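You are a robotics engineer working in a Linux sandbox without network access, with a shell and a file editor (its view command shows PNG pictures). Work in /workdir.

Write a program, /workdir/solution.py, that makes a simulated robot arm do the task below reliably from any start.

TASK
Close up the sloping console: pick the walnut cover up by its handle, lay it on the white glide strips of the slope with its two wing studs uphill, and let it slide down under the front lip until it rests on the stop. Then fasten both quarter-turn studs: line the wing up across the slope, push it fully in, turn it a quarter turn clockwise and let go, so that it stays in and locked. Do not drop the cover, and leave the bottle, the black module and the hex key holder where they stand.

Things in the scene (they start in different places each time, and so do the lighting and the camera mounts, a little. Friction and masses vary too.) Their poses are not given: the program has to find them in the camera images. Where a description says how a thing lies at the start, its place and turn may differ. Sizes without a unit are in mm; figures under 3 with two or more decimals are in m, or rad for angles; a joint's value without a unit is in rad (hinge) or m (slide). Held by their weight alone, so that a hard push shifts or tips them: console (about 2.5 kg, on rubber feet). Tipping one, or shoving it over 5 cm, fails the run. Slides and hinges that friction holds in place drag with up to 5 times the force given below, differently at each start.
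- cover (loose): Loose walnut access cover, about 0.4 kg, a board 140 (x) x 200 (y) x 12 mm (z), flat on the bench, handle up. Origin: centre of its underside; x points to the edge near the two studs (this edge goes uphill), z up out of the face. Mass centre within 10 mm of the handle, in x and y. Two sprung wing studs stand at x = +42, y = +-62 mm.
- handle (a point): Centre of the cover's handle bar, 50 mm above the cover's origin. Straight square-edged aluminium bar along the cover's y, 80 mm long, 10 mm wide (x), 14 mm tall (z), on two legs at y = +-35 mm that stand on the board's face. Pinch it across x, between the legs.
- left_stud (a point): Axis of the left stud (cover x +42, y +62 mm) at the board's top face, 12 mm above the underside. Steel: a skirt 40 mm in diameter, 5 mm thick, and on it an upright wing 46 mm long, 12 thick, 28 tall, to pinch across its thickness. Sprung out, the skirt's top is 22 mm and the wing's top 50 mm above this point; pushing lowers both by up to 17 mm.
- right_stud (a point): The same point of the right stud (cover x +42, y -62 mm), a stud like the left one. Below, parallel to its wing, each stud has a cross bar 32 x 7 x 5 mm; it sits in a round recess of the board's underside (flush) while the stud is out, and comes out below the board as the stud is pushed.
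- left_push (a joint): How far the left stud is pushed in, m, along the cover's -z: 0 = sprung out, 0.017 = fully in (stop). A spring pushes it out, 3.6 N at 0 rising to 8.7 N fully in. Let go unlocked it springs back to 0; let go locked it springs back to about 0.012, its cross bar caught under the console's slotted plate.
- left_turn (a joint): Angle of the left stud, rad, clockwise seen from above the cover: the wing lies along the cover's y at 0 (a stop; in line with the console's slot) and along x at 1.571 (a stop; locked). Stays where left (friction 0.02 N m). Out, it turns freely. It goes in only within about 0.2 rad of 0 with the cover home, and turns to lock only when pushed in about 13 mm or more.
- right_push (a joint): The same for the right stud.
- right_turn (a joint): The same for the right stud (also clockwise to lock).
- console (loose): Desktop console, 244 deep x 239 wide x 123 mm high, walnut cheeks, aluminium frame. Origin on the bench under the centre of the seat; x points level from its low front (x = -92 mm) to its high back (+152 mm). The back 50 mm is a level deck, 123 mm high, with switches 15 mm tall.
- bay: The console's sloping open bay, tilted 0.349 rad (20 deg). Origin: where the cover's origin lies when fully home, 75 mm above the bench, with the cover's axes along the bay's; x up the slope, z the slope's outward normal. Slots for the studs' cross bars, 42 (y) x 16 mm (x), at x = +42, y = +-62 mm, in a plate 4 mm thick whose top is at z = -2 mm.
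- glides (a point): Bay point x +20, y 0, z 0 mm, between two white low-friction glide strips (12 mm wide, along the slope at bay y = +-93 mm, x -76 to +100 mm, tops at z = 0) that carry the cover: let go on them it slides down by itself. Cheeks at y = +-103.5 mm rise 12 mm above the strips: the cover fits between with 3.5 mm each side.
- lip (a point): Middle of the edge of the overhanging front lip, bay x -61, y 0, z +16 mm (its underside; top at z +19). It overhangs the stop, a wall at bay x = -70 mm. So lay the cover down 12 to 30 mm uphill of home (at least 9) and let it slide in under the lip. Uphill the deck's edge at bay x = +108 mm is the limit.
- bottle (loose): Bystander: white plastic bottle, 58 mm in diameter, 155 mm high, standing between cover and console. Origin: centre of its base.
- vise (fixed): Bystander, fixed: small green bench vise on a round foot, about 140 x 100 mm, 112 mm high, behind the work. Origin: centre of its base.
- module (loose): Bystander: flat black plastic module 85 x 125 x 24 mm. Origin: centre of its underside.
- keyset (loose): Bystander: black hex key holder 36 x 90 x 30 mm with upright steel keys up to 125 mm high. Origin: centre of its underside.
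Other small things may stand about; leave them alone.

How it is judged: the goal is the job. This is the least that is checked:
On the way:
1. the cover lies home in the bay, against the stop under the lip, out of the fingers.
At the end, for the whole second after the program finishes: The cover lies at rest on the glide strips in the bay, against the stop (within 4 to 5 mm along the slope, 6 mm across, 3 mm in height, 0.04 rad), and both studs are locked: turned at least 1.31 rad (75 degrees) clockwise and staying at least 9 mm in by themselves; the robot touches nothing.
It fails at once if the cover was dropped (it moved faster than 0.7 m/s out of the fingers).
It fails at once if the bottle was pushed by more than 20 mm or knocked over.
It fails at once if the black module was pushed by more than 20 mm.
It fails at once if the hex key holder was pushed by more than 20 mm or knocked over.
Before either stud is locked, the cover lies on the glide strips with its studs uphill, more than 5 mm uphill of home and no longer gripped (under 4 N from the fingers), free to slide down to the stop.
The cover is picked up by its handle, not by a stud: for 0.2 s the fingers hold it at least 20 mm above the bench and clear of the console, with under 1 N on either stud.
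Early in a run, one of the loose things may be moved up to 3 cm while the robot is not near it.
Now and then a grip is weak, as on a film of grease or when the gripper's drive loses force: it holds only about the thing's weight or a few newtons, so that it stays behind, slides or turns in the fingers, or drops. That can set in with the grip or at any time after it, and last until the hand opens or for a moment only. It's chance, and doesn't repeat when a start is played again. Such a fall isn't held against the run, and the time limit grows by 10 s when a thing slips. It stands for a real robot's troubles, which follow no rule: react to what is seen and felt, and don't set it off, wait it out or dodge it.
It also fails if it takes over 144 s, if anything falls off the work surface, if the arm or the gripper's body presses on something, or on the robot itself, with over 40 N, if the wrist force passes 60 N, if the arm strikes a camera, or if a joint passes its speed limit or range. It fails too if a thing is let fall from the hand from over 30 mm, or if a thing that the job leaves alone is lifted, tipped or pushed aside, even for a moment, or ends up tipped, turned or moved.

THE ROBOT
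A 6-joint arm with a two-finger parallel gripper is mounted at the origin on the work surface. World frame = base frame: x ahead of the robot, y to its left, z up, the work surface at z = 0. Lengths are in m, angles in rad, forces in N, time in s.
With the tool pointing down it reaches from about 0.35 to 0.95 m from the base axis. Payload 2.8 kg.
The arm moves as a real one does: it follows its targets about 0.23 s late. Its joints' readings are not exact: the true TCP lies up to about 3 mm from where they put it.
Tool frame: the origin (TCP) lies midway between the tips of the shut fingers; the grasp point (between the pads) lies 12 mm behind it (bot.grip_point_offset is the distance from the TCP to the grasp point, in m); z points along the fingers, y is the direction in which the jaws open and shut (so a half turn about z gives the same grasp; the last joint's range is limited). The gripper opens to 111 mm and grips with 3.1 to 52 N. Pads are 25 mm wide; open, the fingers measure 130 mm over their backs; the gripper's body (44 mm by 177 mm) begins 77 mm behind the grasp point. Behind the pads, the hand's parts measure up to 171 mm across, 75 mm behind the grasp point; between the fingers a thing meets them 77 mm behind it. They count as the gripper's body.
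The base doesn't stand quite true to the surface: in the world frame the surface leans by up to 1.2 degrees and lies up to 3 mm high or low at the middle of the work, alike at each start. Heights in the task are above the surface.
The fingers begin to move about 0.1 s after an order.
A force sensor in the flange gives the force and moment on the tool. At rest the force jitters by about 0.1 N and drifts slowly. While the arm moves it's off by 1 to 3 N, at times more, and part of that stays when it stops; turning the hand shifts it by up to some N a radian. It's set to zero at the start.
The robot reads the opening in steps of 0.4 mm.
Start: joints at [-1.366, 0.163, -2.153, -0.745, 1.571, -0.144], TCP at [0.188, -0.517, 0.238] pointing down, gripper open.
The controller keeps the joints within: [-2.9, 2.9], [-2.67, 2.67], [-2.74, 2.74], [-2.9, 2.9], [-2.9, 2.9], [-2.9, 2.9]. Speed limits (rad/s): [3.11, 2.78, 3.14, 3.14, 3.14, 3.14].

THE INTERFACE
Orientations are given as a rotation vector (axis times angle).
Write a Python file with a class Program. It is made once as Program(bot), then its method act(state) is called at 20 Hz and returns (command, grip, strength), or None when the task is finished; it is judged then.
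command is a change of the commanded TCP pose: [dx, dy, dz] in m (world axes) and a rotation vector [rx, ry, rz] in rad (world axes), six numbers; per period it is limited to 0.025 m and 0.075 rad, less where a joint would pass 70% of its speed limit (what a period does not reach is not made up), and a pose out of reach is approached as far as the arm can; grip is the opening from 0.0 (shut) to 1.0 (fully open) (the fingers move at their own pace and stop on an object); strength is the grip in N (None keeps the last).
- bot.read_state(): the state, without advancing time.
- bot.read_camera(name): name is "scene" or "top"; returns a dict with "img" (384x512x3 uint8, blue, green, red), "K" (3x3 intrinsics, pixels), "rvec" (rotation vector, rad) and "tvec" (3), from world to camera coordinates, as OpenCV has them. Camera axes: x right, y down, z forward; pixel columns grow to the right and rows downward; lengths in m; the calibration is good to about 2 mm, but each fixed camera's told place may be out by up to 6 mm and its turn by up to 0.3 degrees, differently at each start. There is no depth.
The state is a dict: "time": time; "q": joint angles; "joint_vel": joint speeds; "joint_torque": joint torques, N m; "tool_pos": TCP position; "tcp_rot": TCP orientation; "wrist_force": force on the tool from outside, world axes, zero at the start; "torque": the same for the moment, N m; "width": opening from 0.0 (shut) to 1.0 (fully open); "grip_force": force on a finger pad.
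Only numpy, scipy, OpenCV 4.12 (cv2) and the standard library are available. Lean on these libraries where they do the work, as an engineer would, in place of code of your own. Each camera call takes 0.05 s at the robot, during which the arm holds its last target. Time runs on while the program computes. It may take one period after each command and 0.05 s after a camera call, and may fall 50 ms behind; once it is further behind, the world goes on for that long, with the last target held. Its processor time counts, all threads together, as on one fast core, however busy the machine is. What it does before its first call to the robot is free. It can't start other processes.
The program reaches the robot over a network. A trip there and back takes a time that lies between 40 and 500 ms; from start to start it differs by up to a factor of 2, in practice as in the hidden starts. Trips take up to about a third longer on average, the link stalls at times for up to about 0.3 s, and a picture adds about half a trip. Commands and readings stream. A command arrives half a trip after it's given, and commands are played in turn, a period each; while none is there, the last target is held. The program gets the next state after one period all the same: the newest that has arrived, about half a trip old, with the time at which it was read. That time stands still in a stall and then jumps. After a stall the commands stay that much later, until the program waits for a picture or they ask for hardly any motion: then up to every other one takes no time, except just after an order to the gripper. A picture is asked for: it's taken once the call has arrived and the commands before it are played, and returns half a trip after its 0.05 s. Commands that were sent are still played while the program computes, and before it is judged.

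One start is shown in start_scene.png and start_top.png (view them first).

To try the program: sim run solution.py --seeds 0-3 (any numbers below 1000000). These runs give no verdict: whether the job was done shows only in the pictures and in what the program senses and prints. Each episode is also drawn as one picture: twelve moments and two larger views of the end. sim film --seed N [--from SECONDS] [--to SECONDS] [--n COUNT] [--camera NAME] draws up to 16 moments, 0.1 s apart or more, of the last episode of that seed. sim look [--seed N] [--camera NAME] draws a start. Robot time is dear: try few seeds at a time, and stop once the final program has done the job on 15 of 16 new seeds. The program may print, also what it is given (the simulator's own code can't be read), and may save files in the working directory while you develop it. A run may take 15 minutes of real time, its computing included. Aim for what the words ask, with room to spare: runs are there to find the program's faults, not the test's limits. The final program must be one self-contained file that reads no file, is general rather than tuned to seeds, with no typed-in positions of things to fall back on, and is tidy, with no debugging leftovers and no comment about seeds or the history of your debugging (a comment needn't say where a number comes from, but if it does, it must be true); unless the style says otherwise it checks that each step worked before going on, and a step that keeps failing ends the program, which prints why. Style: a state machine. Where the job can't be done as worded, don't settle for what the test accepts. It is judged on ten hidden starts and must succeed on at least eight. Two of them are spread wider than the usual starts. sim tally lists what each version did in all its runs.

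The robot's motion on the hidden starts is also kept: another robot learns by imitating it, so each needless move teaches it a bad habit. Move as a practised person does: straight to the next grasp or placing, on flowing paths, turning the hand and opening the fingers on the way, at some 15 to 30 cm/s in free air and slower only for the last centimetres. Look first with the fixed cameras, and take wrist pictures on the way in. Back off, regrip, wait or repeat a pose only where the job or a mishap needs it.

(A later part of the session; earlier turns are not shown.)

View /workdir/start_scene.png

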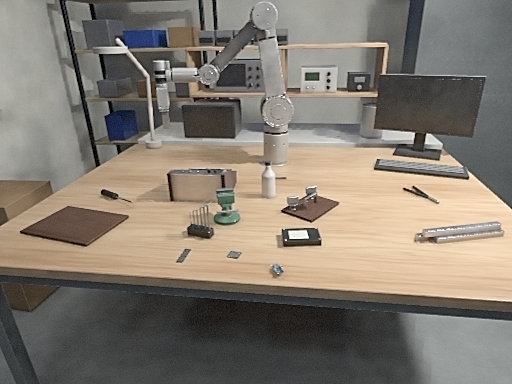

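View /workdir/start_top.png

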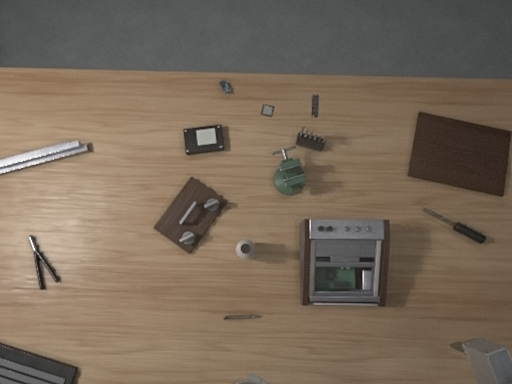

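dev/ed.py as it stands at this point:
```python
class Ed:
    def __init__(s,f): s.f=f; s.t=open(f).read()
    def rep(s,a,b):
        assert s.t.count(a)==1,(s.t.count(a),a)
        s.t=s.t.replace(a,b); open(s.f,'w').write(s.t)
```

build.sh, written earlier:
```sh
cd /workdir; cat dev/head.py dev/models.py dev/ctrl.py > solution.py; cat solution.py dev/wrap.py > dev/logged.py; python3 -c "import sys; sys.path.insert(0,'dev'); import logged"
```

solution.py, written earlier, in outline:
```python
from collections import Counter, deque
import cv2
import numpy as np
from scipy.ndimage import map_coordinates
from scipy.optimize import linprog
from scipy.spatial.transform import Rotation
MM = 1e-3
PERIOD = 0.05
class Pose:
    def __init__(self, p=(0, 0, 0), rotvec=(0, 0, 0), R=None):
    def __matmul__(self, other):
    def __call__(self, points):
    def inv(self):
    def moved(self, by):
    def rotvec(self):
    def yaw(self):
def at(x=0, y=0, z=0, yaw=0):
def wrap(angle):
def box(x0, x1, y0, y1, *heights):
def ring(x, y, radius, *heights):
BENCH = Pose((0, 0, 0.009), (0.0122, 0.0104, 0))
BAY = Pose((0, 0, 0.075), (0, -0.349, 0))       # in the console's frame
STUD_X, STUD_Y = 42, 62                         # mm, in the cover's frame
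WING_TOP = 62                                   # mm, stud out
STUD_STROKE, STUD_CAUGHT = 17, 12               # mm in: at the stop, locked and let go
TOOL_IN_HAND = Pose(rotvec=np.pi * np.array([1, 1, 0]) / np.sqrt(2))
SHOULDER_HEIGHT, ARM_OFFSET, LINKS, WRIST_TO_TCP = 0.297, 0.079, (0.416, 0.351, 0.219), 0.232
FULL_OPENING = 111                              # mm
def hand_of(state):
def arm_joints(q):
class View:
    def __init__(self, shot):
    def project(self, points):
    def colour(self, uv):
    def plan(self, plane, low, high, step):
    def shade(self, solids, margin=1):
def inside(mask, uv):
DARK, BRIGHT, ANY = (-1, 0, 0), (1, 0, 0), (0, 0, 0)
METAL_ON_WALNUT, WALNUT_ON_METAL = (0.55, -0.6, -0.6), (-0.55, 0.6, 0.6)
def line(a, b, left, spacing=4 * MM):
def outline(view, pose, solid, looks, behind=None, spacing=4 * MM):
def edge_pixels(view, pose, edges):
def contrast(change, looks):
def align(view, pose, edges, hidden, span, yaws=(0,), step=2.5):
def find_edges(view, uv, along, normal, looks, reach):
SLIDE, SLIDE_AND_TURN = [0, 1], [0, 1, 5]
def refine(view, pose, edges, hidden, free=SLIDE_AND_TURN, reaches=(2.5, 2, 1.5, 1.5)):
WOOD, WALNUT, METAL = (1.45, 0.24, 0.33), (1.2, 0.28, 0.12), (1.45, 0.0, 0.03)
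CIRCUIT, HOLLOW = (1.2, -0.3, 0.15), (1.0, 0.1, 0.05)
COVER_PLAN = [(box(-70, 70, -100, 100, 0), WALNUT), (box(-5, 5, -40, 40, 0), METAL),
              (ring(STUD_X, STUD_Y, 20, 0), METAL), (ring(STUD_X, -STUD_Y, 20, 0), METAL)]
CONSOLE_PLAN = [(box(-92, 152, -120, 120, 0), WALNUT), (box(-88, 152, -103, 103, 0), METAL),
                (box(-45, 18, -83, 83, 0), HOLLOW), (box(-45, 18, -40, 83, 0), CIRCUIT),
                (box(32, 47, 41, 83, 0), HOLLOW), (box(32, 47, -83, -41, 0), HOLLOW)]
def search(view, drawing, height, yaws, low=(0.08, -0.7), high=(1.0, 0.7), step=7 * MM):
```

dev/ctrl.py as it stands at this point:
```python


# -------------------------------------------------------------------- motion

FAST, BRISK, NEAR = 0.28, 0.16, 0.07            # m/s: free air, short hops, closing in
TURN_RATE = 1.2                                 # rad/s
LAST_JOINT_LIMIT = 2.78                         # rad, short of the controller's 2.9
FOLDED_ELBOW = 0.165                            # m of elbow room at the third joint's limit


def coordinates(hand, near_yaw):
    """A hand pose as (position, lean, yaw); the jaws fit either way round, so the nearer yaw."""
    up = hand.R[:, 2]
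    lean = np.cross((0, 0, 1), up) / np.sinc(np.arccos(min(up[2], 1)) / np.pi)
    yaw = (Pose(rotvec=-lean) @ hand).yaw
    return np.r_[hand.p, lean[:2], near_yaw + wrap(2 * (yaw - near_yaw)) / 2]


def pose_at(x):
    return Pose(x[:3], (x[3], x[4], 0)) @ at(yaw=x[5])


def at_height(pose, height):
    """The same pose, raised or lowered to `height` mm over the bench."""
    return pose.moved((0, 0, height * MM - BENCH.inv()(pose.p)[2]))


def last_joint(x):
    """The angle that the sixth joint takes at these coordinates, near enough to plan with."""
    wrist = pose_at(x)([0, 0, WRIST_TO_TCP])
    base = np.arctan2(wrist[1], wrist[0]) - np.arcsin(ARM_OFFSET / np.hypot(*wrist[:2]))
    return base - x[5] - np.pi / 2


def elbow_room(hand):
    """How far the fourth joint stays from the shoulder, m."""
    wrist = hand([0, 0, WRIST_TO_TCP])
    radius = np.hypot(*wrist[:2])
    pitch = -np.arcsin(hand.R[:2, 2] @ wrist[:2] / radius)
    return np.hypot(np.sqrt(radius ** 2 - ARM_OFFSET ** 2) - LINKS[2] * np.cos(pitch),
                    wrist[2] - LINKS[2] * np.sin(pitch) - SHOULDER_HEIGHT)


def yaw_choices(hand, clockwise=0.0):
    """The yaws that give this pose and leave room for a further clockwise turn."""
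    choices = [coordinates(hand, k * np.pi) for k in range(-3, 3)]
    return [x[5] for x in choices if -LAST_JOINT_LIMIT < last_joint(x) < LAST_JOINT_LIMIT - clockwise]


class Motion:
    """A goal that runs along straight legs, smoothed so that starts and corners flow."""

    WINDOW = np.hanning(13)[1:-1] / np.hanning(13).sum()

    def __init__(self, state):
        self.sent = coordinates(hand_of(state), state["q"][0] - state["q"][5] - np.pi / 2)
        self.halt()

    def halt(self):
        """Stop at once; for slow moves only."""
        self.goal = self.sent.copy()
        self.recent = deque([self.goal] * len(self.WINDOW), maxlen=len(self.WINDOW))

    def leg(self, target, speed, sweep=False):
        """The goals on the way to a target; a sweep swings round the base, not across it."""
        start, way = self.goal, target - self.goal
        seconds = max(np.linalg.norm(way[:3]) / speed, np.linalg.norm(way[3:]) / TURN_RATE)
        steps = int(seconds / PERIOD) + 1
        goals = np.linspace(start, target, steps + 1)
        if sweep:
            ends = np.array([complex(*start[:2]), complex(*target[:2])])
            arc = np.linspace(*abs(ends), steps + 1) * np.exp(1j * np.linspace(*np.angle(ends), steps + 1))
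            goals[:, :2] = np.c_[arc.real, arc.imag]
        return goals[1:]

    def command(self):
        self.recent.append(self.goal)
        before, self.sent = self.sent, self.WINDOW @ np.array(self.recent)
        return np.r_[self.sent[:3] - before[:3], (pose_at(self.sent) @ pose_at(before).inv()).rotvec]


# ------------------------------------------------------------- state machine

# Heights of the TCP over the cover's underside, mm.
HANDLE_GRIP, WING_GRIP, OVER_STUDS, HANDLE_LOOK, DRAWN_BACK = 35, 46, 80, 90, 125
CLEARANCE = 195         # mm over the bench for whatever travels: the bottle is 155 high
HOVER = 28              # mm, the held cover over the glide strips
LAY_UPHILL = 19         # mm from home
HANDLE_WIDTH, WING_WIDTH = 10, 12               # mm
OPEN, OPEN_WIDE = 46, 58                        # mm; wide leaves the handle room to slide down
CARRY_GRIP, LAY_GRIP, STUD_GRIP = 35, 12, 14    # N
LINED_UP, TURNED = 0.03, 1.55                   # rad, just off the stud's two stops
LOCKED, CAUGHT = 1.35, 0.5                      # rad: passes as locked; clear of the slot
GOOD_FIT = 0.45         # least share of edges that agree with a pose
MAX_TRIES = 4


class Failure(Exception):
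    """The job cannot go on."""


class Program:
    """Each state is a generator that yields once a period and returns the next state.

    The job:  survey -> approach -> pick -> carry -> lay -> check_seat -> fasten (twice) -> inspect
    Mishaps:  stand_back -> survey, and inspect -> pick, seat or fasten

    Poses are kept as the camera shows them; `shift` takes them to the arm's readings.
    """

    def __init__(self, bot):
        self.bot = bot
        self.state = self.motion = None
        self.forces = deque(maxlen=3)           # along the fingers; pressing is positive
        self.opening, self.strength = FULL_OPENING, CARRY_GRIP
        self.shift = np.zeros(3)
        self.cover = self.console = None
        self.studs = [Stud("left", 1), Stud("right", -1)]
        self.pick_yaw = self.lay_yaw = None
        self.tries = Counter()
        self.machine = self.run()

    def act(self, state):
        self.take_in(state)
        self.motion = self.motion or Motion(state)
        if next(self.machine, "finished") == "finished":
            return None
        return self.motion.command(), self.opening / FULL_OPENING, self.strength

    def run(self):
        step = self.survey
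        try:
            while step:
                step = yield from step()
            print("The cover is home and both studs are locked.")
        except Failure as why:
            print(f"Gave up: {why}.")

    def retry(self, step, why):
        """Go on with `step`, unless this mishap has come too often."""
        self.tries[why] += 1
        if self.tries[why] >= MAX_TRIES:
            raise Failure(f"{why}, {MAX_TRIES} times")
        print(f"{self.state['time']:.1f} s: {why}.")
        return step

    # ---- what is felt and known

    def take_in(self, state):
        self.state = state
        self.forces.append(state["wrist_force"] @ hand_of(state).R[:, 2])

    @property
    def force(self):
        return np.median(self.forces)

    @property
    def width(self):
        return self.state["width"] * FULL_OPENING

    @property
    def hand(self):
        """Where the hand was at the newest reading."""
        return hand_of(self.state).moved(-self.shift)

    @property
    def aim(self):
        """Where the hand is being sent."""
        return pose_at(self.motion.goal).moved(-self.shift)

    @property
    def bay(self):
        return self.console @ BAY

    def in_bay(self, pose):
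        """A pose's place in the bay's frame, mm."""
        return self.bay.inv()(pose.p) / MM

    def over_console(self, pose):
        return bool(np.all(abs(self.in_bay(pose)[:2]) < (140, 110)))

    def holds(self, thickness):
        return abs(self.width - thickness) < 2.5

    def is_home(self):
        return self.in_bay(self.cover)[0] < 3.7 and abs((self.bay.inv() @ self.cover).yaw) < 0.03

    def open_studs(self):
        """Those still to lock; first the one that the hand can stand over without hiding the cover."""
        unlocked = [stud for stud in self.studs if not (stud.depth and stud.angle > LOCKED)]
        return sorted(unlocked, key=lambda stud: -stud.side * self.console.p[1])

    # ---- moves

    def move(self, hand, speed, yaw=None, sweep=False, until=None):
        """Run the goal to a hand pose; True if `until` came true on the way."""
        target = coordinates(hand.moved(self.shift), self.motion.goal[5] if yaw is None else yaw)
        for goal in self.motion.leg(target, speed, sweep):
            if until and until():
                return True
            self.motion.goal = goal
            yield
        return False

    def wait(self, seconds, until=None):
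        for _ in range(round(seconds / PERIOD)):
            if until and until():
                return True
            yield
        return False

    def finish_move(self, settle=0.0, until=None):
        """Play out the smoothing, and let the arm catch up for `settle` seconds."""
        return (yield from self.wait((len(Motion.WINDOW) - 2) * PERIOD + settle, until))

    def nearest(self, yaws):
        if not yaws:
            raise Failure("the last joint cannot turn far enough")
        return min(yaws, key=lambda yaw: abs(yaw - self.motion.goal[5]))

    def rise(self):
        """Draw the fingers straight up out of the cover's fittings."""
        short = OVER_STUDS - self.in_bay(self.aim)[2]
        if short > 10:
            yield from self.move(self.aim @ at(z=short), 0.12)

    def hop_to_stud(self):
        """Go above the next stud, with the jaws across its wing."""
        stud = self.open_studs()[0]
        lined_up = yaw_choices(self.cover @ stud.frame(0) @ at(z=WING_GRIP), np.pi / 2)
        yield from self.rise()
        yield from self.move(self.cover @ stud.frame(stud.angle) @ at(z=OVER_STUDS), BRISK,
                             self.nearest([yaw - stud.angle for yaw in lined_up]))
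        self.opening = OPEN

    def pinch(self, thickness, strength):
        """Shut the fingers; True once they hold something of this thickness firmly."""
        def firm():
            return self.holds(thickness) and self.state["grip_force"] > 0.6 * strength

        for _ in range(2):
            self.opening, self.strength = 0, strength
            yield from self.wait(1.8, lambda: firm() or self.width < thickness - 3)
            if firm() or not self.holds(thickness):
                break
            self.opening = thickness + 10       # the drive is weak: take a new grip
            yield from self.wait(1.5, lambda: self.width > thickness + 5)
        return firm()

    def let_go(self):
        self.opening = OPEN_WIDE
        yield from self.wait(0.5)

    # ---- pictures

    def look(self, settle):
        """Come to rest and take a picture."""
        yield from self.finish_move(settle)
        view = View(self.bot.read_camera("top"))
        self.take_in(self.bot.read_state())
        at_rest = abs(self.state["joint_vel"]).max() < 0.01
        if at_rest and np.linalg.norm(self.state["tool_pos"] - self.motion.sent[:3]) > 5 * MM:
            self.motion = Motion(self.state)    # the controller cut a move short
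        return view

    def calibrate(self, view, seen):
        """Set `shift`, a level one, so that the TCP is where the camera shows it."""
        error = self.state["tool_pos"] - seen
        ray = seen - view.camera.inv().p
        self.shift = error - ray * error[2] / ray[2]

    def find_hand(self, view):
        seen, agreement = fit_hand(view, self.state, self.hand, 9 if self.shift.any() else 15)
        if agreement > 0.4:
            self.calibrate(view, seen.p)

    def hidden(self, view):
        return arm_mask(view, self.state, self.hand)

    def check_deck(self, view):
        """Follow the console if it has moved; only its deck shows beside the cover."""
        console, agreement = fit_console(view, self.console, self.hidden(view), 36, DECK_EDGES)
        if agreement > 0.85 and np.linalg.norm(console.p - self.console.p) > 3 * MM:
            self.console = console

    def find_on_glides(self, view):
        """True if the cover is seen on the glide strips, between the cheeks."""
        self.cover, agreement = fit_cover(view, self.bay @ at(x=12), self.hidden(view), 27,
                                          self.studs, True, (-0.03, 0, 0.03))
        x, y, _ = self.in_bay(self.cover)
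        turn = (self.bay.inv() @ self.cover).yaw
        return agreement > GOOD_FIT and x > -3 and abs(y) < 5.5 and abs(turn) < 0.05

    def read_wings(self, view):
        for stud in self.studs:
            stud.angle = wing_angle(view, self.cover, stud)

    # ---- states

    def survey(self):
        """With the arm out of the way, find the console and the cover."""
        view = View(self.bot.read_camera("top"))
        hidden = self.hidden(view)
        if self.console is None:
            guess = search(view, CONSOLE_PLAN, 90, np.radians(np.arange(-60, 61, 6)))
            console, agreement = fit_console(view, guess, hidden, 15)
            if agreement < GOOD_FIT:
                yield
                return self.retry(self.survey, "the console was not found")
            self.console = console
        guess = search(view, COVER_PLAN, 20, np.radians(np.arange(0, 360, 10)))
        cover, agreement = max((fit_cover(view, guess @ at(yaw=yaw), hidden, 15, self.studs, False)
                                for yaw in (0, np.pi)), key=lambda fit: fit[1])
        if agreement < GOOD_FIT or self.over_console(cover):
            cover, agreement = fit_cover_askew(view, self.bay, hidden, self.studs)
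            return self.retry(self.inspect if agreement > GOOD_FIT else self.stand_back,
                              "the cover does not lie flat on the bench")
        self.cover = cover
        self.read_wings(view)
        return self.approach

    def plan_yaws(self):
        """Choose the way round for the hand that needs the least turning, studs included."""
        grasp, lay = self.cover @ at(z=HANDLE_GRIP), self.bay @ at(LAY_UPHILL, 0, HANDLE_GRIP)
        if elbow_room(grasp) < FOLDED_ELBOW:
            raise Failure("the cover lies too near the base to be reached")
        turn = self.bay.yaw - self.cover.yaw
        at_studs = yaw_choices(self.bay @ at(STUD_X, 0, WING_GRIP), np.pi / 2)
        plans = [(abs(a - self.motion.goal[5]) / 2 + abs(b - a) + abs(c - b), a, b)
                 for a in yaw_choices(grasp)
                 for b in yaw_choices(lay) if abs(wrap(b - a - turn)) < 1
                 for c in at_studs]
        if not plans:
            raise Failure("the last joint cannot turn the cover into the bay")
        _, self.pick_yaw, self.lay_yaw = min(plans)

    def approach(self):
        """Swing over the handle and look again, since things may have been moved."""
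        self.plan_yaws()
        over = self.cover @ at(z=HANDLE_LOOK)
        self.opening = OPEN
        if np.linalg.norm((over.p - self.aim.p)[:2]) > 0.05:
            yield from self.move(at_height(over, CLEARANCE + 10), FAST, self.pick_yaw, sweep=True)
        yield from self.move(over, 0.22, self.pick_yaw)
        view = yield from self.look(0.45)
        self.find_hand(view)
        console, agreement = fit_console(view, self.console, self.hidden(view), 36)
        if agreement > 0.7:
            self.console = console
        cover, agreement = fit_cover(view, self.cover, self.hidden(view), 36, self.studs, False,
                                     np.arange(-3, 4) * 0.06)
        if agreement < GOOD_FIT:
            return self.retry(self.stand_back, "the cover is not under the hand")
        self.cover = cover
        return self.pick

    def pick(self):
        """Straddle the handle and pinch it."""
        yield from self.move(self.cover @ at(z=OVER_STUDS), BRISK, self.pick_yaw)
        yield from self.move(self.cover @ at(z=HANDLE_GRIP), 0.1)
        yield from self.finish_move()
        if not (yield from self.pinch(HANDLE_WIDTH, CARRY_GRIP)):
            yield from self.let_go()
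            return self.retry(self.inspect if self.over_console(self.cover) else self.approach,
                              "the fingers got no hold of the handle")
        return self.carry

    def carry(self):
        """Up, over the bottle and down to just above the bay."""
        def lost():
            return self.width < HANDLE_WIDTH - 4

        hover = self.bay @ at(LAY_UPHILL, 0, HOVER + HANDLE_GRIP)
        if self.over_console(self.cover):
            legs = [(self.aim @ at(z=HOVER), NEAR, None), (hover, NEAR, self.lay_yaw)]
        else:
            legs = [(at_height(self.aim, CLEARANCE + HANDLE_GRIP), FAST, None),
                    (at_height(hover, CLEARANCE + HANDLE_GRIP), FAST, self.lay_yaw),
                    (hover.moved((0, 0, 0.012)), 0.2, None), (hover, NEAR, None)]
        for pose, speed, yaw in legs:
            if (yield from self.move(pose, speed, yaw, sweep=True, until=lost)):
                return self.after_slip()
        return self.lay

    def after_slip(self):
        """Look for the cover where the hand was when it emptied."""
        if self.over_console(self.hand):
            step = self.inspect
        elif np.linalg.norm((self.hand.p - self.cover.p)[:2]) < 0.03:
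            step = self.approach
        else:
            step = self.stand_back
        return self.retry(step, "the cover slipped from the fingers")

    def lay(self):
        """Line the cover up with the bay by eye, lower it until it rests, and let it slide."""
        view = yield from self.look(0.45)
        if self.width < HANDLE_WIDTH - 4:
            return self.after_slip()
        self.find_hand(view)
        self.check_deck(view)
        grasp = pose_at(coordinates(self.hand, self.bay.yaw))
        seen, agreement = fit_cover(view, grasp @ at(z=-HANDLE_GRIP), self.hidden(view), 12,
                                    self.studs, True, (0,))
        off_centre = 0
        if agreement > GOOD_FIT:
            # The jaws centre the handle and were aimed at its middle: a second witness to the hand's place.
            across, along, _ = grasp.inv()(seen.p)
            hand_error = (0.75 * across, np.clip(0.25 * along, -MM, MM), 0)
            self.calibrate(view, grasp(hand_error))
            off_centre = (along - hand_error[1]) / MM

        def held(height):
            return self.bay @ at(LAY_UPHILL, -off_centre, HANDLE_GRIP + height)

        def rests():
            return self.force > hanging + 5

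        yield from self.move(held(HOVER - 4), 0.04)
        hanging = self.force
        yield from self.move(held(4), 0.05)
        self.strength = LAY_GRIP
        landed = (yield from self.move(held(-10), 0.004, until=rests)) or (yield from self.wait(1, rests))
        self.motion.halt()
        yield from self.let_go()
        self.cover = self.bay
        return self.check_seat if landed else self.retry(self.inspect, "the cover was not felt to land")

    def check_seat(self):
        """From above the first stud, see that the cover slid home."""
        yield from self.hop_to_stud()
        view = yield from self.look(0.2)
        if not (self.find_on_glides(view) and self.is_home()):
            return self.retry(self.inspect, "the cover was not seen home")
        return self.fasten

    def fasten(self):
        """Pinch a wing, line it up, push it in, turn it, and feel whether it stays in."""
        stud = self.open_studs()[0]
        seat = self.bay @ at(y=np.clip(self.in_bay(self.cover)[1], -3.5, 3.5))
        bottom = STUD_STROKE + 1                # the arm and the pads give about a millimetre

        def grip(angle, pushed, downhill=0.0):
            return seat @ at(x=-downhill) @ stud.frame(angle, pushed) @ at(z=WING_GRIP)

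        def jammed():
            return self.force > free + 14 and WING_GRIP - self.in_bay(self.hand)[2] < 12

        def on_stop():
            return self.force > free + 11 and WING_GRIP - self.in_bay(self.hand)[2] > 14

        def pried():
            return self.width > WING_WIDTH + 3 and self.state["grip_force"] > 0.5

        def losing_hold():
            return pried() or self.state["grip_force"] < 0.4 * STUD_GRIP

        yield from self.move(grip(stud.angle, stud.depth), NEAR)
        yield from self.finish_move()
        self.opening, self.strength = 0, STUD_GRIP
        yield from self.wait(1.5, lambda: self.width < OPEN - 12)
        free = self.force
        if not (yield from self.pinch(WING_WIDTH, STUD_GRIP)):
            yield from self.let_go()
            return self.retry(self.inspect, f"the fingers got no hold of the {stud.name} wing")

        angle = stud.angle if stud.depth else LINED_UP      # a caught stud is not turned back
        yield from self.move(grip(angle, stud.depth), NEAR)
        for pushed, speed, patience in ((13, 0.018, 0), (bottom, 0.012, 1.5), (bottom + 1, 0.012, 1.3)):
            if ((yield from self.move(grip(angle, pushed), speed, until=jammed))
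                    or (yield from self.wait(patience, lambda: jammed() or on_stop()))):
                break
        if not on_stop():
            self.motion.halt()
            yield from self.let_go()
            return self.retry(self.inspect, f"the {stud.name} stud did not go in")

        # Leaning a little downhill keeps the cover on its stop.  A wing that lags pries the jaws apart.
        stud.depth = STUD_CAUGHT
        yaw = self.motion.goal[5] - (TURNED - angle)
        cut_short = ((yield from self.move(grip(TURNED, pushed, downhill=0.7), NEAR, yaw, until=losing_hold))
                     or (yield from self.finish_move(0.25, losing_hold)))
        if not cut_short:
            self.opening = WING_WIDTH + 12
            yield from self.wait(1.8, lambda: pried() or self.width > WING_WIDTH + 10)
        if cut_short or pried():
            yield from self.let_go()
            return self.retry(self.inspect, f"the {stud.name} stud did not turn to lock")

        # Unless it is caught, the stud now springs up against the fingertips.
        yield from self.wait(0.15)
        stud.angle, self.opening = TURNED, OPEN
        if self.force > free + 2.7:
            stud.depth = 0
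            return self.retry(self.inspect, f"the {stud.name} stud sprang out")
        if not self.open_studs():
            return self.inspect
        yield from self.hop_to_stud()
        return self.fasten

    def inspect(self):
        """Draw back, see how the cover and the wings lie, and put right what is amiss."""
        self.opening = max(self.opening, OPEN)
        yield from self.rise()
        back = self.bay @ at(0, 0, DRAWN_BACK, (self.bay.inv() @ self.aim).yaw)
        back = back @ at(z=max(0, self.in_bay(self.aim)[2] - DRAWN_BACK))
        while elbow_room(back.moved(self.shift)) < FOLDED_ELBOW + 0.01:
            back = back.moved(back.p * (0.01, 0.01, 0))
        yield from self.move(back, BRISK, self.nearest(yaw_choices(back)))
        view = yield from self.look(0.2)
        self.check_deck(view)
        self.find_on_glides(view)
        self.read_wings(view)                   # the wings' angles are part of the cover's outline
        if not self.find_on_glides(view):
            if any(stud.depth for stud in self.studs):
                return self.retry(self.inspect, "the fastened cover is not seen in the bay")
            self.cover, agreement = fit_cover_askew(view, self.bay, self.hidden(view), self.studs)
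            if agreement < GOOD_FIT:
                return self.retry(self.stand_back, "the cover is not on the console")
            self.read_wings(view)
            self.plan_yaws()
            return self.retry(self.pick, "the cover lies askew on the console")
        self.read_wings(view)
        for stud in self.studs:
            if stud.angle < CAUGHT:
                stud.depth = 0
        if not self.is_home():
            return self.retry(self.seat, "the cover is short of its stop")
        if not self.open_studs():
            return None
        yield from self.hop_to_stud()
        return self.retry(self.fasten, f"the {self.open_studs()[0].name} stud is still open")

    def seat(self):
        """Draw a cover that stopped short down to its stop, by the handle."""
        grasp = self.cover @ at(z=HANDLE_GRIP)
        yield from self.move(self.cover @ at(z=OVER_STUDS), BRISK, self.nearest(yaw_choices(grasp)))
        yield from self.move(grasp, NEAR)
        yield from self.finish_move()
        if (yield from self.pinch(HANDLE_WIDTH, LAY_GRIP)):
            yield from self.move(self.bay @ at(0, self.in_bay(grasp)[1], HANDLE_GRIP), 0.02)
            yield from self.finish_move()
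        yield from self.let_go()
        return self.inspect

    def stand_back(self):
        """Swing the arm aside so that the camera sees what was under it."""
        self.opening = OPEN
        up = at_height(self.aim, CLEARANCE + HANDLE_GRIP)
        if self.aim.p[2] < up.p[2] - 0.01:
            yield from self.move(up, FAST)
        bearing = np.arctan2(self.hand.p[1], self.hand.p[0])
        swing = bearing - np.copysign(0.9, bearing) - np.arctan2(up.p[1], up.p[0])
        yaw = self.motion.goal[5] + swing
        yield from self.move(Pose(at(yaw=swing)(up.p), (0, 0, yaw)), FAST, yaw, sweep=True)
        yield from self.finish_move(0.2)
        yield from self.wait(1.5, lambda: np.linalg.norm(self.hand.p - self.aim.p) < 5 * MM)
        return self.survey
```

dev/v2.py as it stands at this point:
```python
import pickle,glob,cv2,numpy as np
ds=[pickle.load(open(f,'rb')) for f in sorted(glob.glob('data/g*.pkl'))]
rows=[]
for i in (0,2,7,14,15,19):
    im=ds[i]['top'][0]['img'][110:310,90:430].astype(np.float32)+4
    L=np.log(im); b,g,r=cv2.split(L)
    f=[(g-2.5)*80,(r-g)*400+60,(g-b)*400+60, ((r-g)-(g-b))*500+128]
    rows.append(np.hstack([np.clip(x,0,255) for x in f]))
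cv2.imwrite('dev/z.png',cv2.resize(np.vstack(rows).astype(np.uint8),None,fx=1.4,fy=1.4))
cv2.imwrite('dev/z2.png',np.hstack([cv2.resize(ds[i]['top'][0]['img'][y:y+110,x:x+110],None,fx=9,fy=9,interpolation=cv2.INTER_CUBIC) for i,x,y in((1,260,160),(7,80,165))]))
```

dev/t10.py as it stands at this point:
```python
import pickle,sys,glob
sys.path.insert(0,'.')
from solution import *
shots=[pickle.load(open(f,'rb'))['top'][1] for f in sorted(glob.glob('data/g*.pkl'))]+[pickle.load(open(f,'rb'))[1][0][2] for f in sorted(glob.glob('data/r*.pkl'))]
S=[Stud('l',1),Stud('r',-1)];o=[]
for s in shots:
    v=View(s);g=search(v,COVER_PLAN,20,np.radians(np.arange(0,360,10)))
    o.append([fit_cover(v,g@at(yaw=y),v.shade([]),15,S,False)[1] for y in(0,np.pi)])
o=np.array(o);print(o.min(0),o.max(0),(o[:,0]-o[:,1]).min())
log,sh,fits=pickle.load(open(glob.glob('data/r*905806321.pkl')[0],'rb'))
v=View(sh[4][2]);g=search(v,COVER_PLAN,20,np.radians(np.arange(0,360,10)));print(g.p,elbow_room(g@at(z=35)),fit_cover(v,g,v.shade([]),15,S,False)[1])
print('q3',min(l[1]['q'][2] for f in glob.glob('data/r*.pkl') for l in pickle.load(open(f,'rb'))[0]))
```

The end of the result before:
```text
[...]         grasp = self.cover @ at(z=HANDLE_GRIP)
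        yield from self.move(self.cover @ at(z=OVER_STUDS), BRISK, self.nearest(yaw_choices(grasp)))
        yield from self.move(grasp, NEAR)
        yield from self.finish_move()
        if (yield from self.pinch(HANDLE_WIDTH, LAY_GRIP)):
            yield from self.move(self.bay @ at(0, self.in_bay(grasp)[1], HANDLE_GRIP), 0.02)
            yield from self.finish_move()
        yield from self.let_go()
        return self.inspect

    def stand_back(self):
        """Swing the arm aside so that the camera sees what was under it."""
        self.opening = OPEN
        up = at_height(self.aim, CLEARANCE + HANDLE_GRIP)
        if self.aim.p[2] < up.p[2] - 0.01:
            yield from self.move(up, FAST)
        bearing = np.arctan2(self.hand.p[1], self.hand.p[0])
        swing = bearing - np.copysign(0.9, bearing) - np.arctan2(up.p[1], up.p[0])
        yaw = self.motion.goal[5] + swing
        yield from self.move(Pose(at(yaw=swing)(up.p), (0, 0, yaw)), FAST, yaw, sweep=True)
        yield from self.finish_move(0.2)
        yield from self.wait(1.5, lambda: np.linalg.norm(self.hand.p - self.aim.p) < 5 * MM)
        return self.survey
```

```bash
cd /workdir; python3 - <<'E'
import sys; sys.path.insert(0,'dev')
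from ed import Ed
c=Ed('dev/ctrl.py')
c.rep('''        back = self.bay @ at(0, 0, DRAWN_BACK, (self.bay.inv() @ self.aim).yaw)
        back = back @ at(z=max(0, self.in_bay(self.aim)[2] - DRAWN_BACK))
''','''        # With its long side across the slope the hand hides neither stud.
        back = self.bay @ at(0, 0, max(DRAWN_BACK, self.in_bay(self.aim)[2]), -TURNED)
''')
E
sh dev/build.sh; cat > dev/t11.py <<'E'
import pickle,sys,glob
sys.path.insert(0,'.')
from solution import *
shots=[pickle.load(open(f,'rb'))['top'][1] for f in sorted(glob.glob('data/g*.pkl'))]+[pickle.load(open(f,'rb'))[1][0][2] for f in sorted(glob.glob('data/r*.pkl'))[10:15]]
S=[Stud('l',1),Stud('r',-1)];rng=np.random.default_rng(0)
mt=cv2.matchTemplate;maps=[]
def spy(*a):
    r=mt(*a);maps.append(r);return r
cv2.matchTemplate=spy
def margin():
    m=np.max(maps,0);maps.clear();_,a,_,p=cv2.minMaxLoc(m);cv2.circle(m,p,15,0,-1);return a,m.max()
for mode in range(4):
  o=[]
  for s in shots:
    s=dict(s)
    if mode: s['img']=np.clip(s['img']*[0,.6,1.35,1][mode]*rng.uniform(.9,1.1,3)+rng.normal(0,2,s['img'].shape),0,255).astype(np.uint8)
    v=View(s);z=v.shade([]);g=search(v,COVER_PLAN,20,np.radians(np.arange(0,360,10)));a=margin()
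    k=search(v,CONSOLE_PLAN,90,np.radians(np.arange(-60,61,6)));b=margin()
    o.append([a[0]-a[1],fit_cover(v,g,z,15,S,False)[1],b[0]-b[1],fit_console(v,k,z,15)[1]])
  print(mode,np.min(o,0).round(2),np.mean(o,0).round(2))
E
python3 dev/t11.py
```

```text
0 [0.22 0.76 0.27 0.88] [0.33 0.86 0.41 0.94]
1 [0.22 0.73 0.28 0.84] [0.33 0.83 0.41 0.9 ]
2 [0.22 0.76 0.27 0.85] [0.33 0.86 0.41 0.92]
3 [0.22 0.76 0.27 0.84] [0.33 0.86 0.41 0.92]
```

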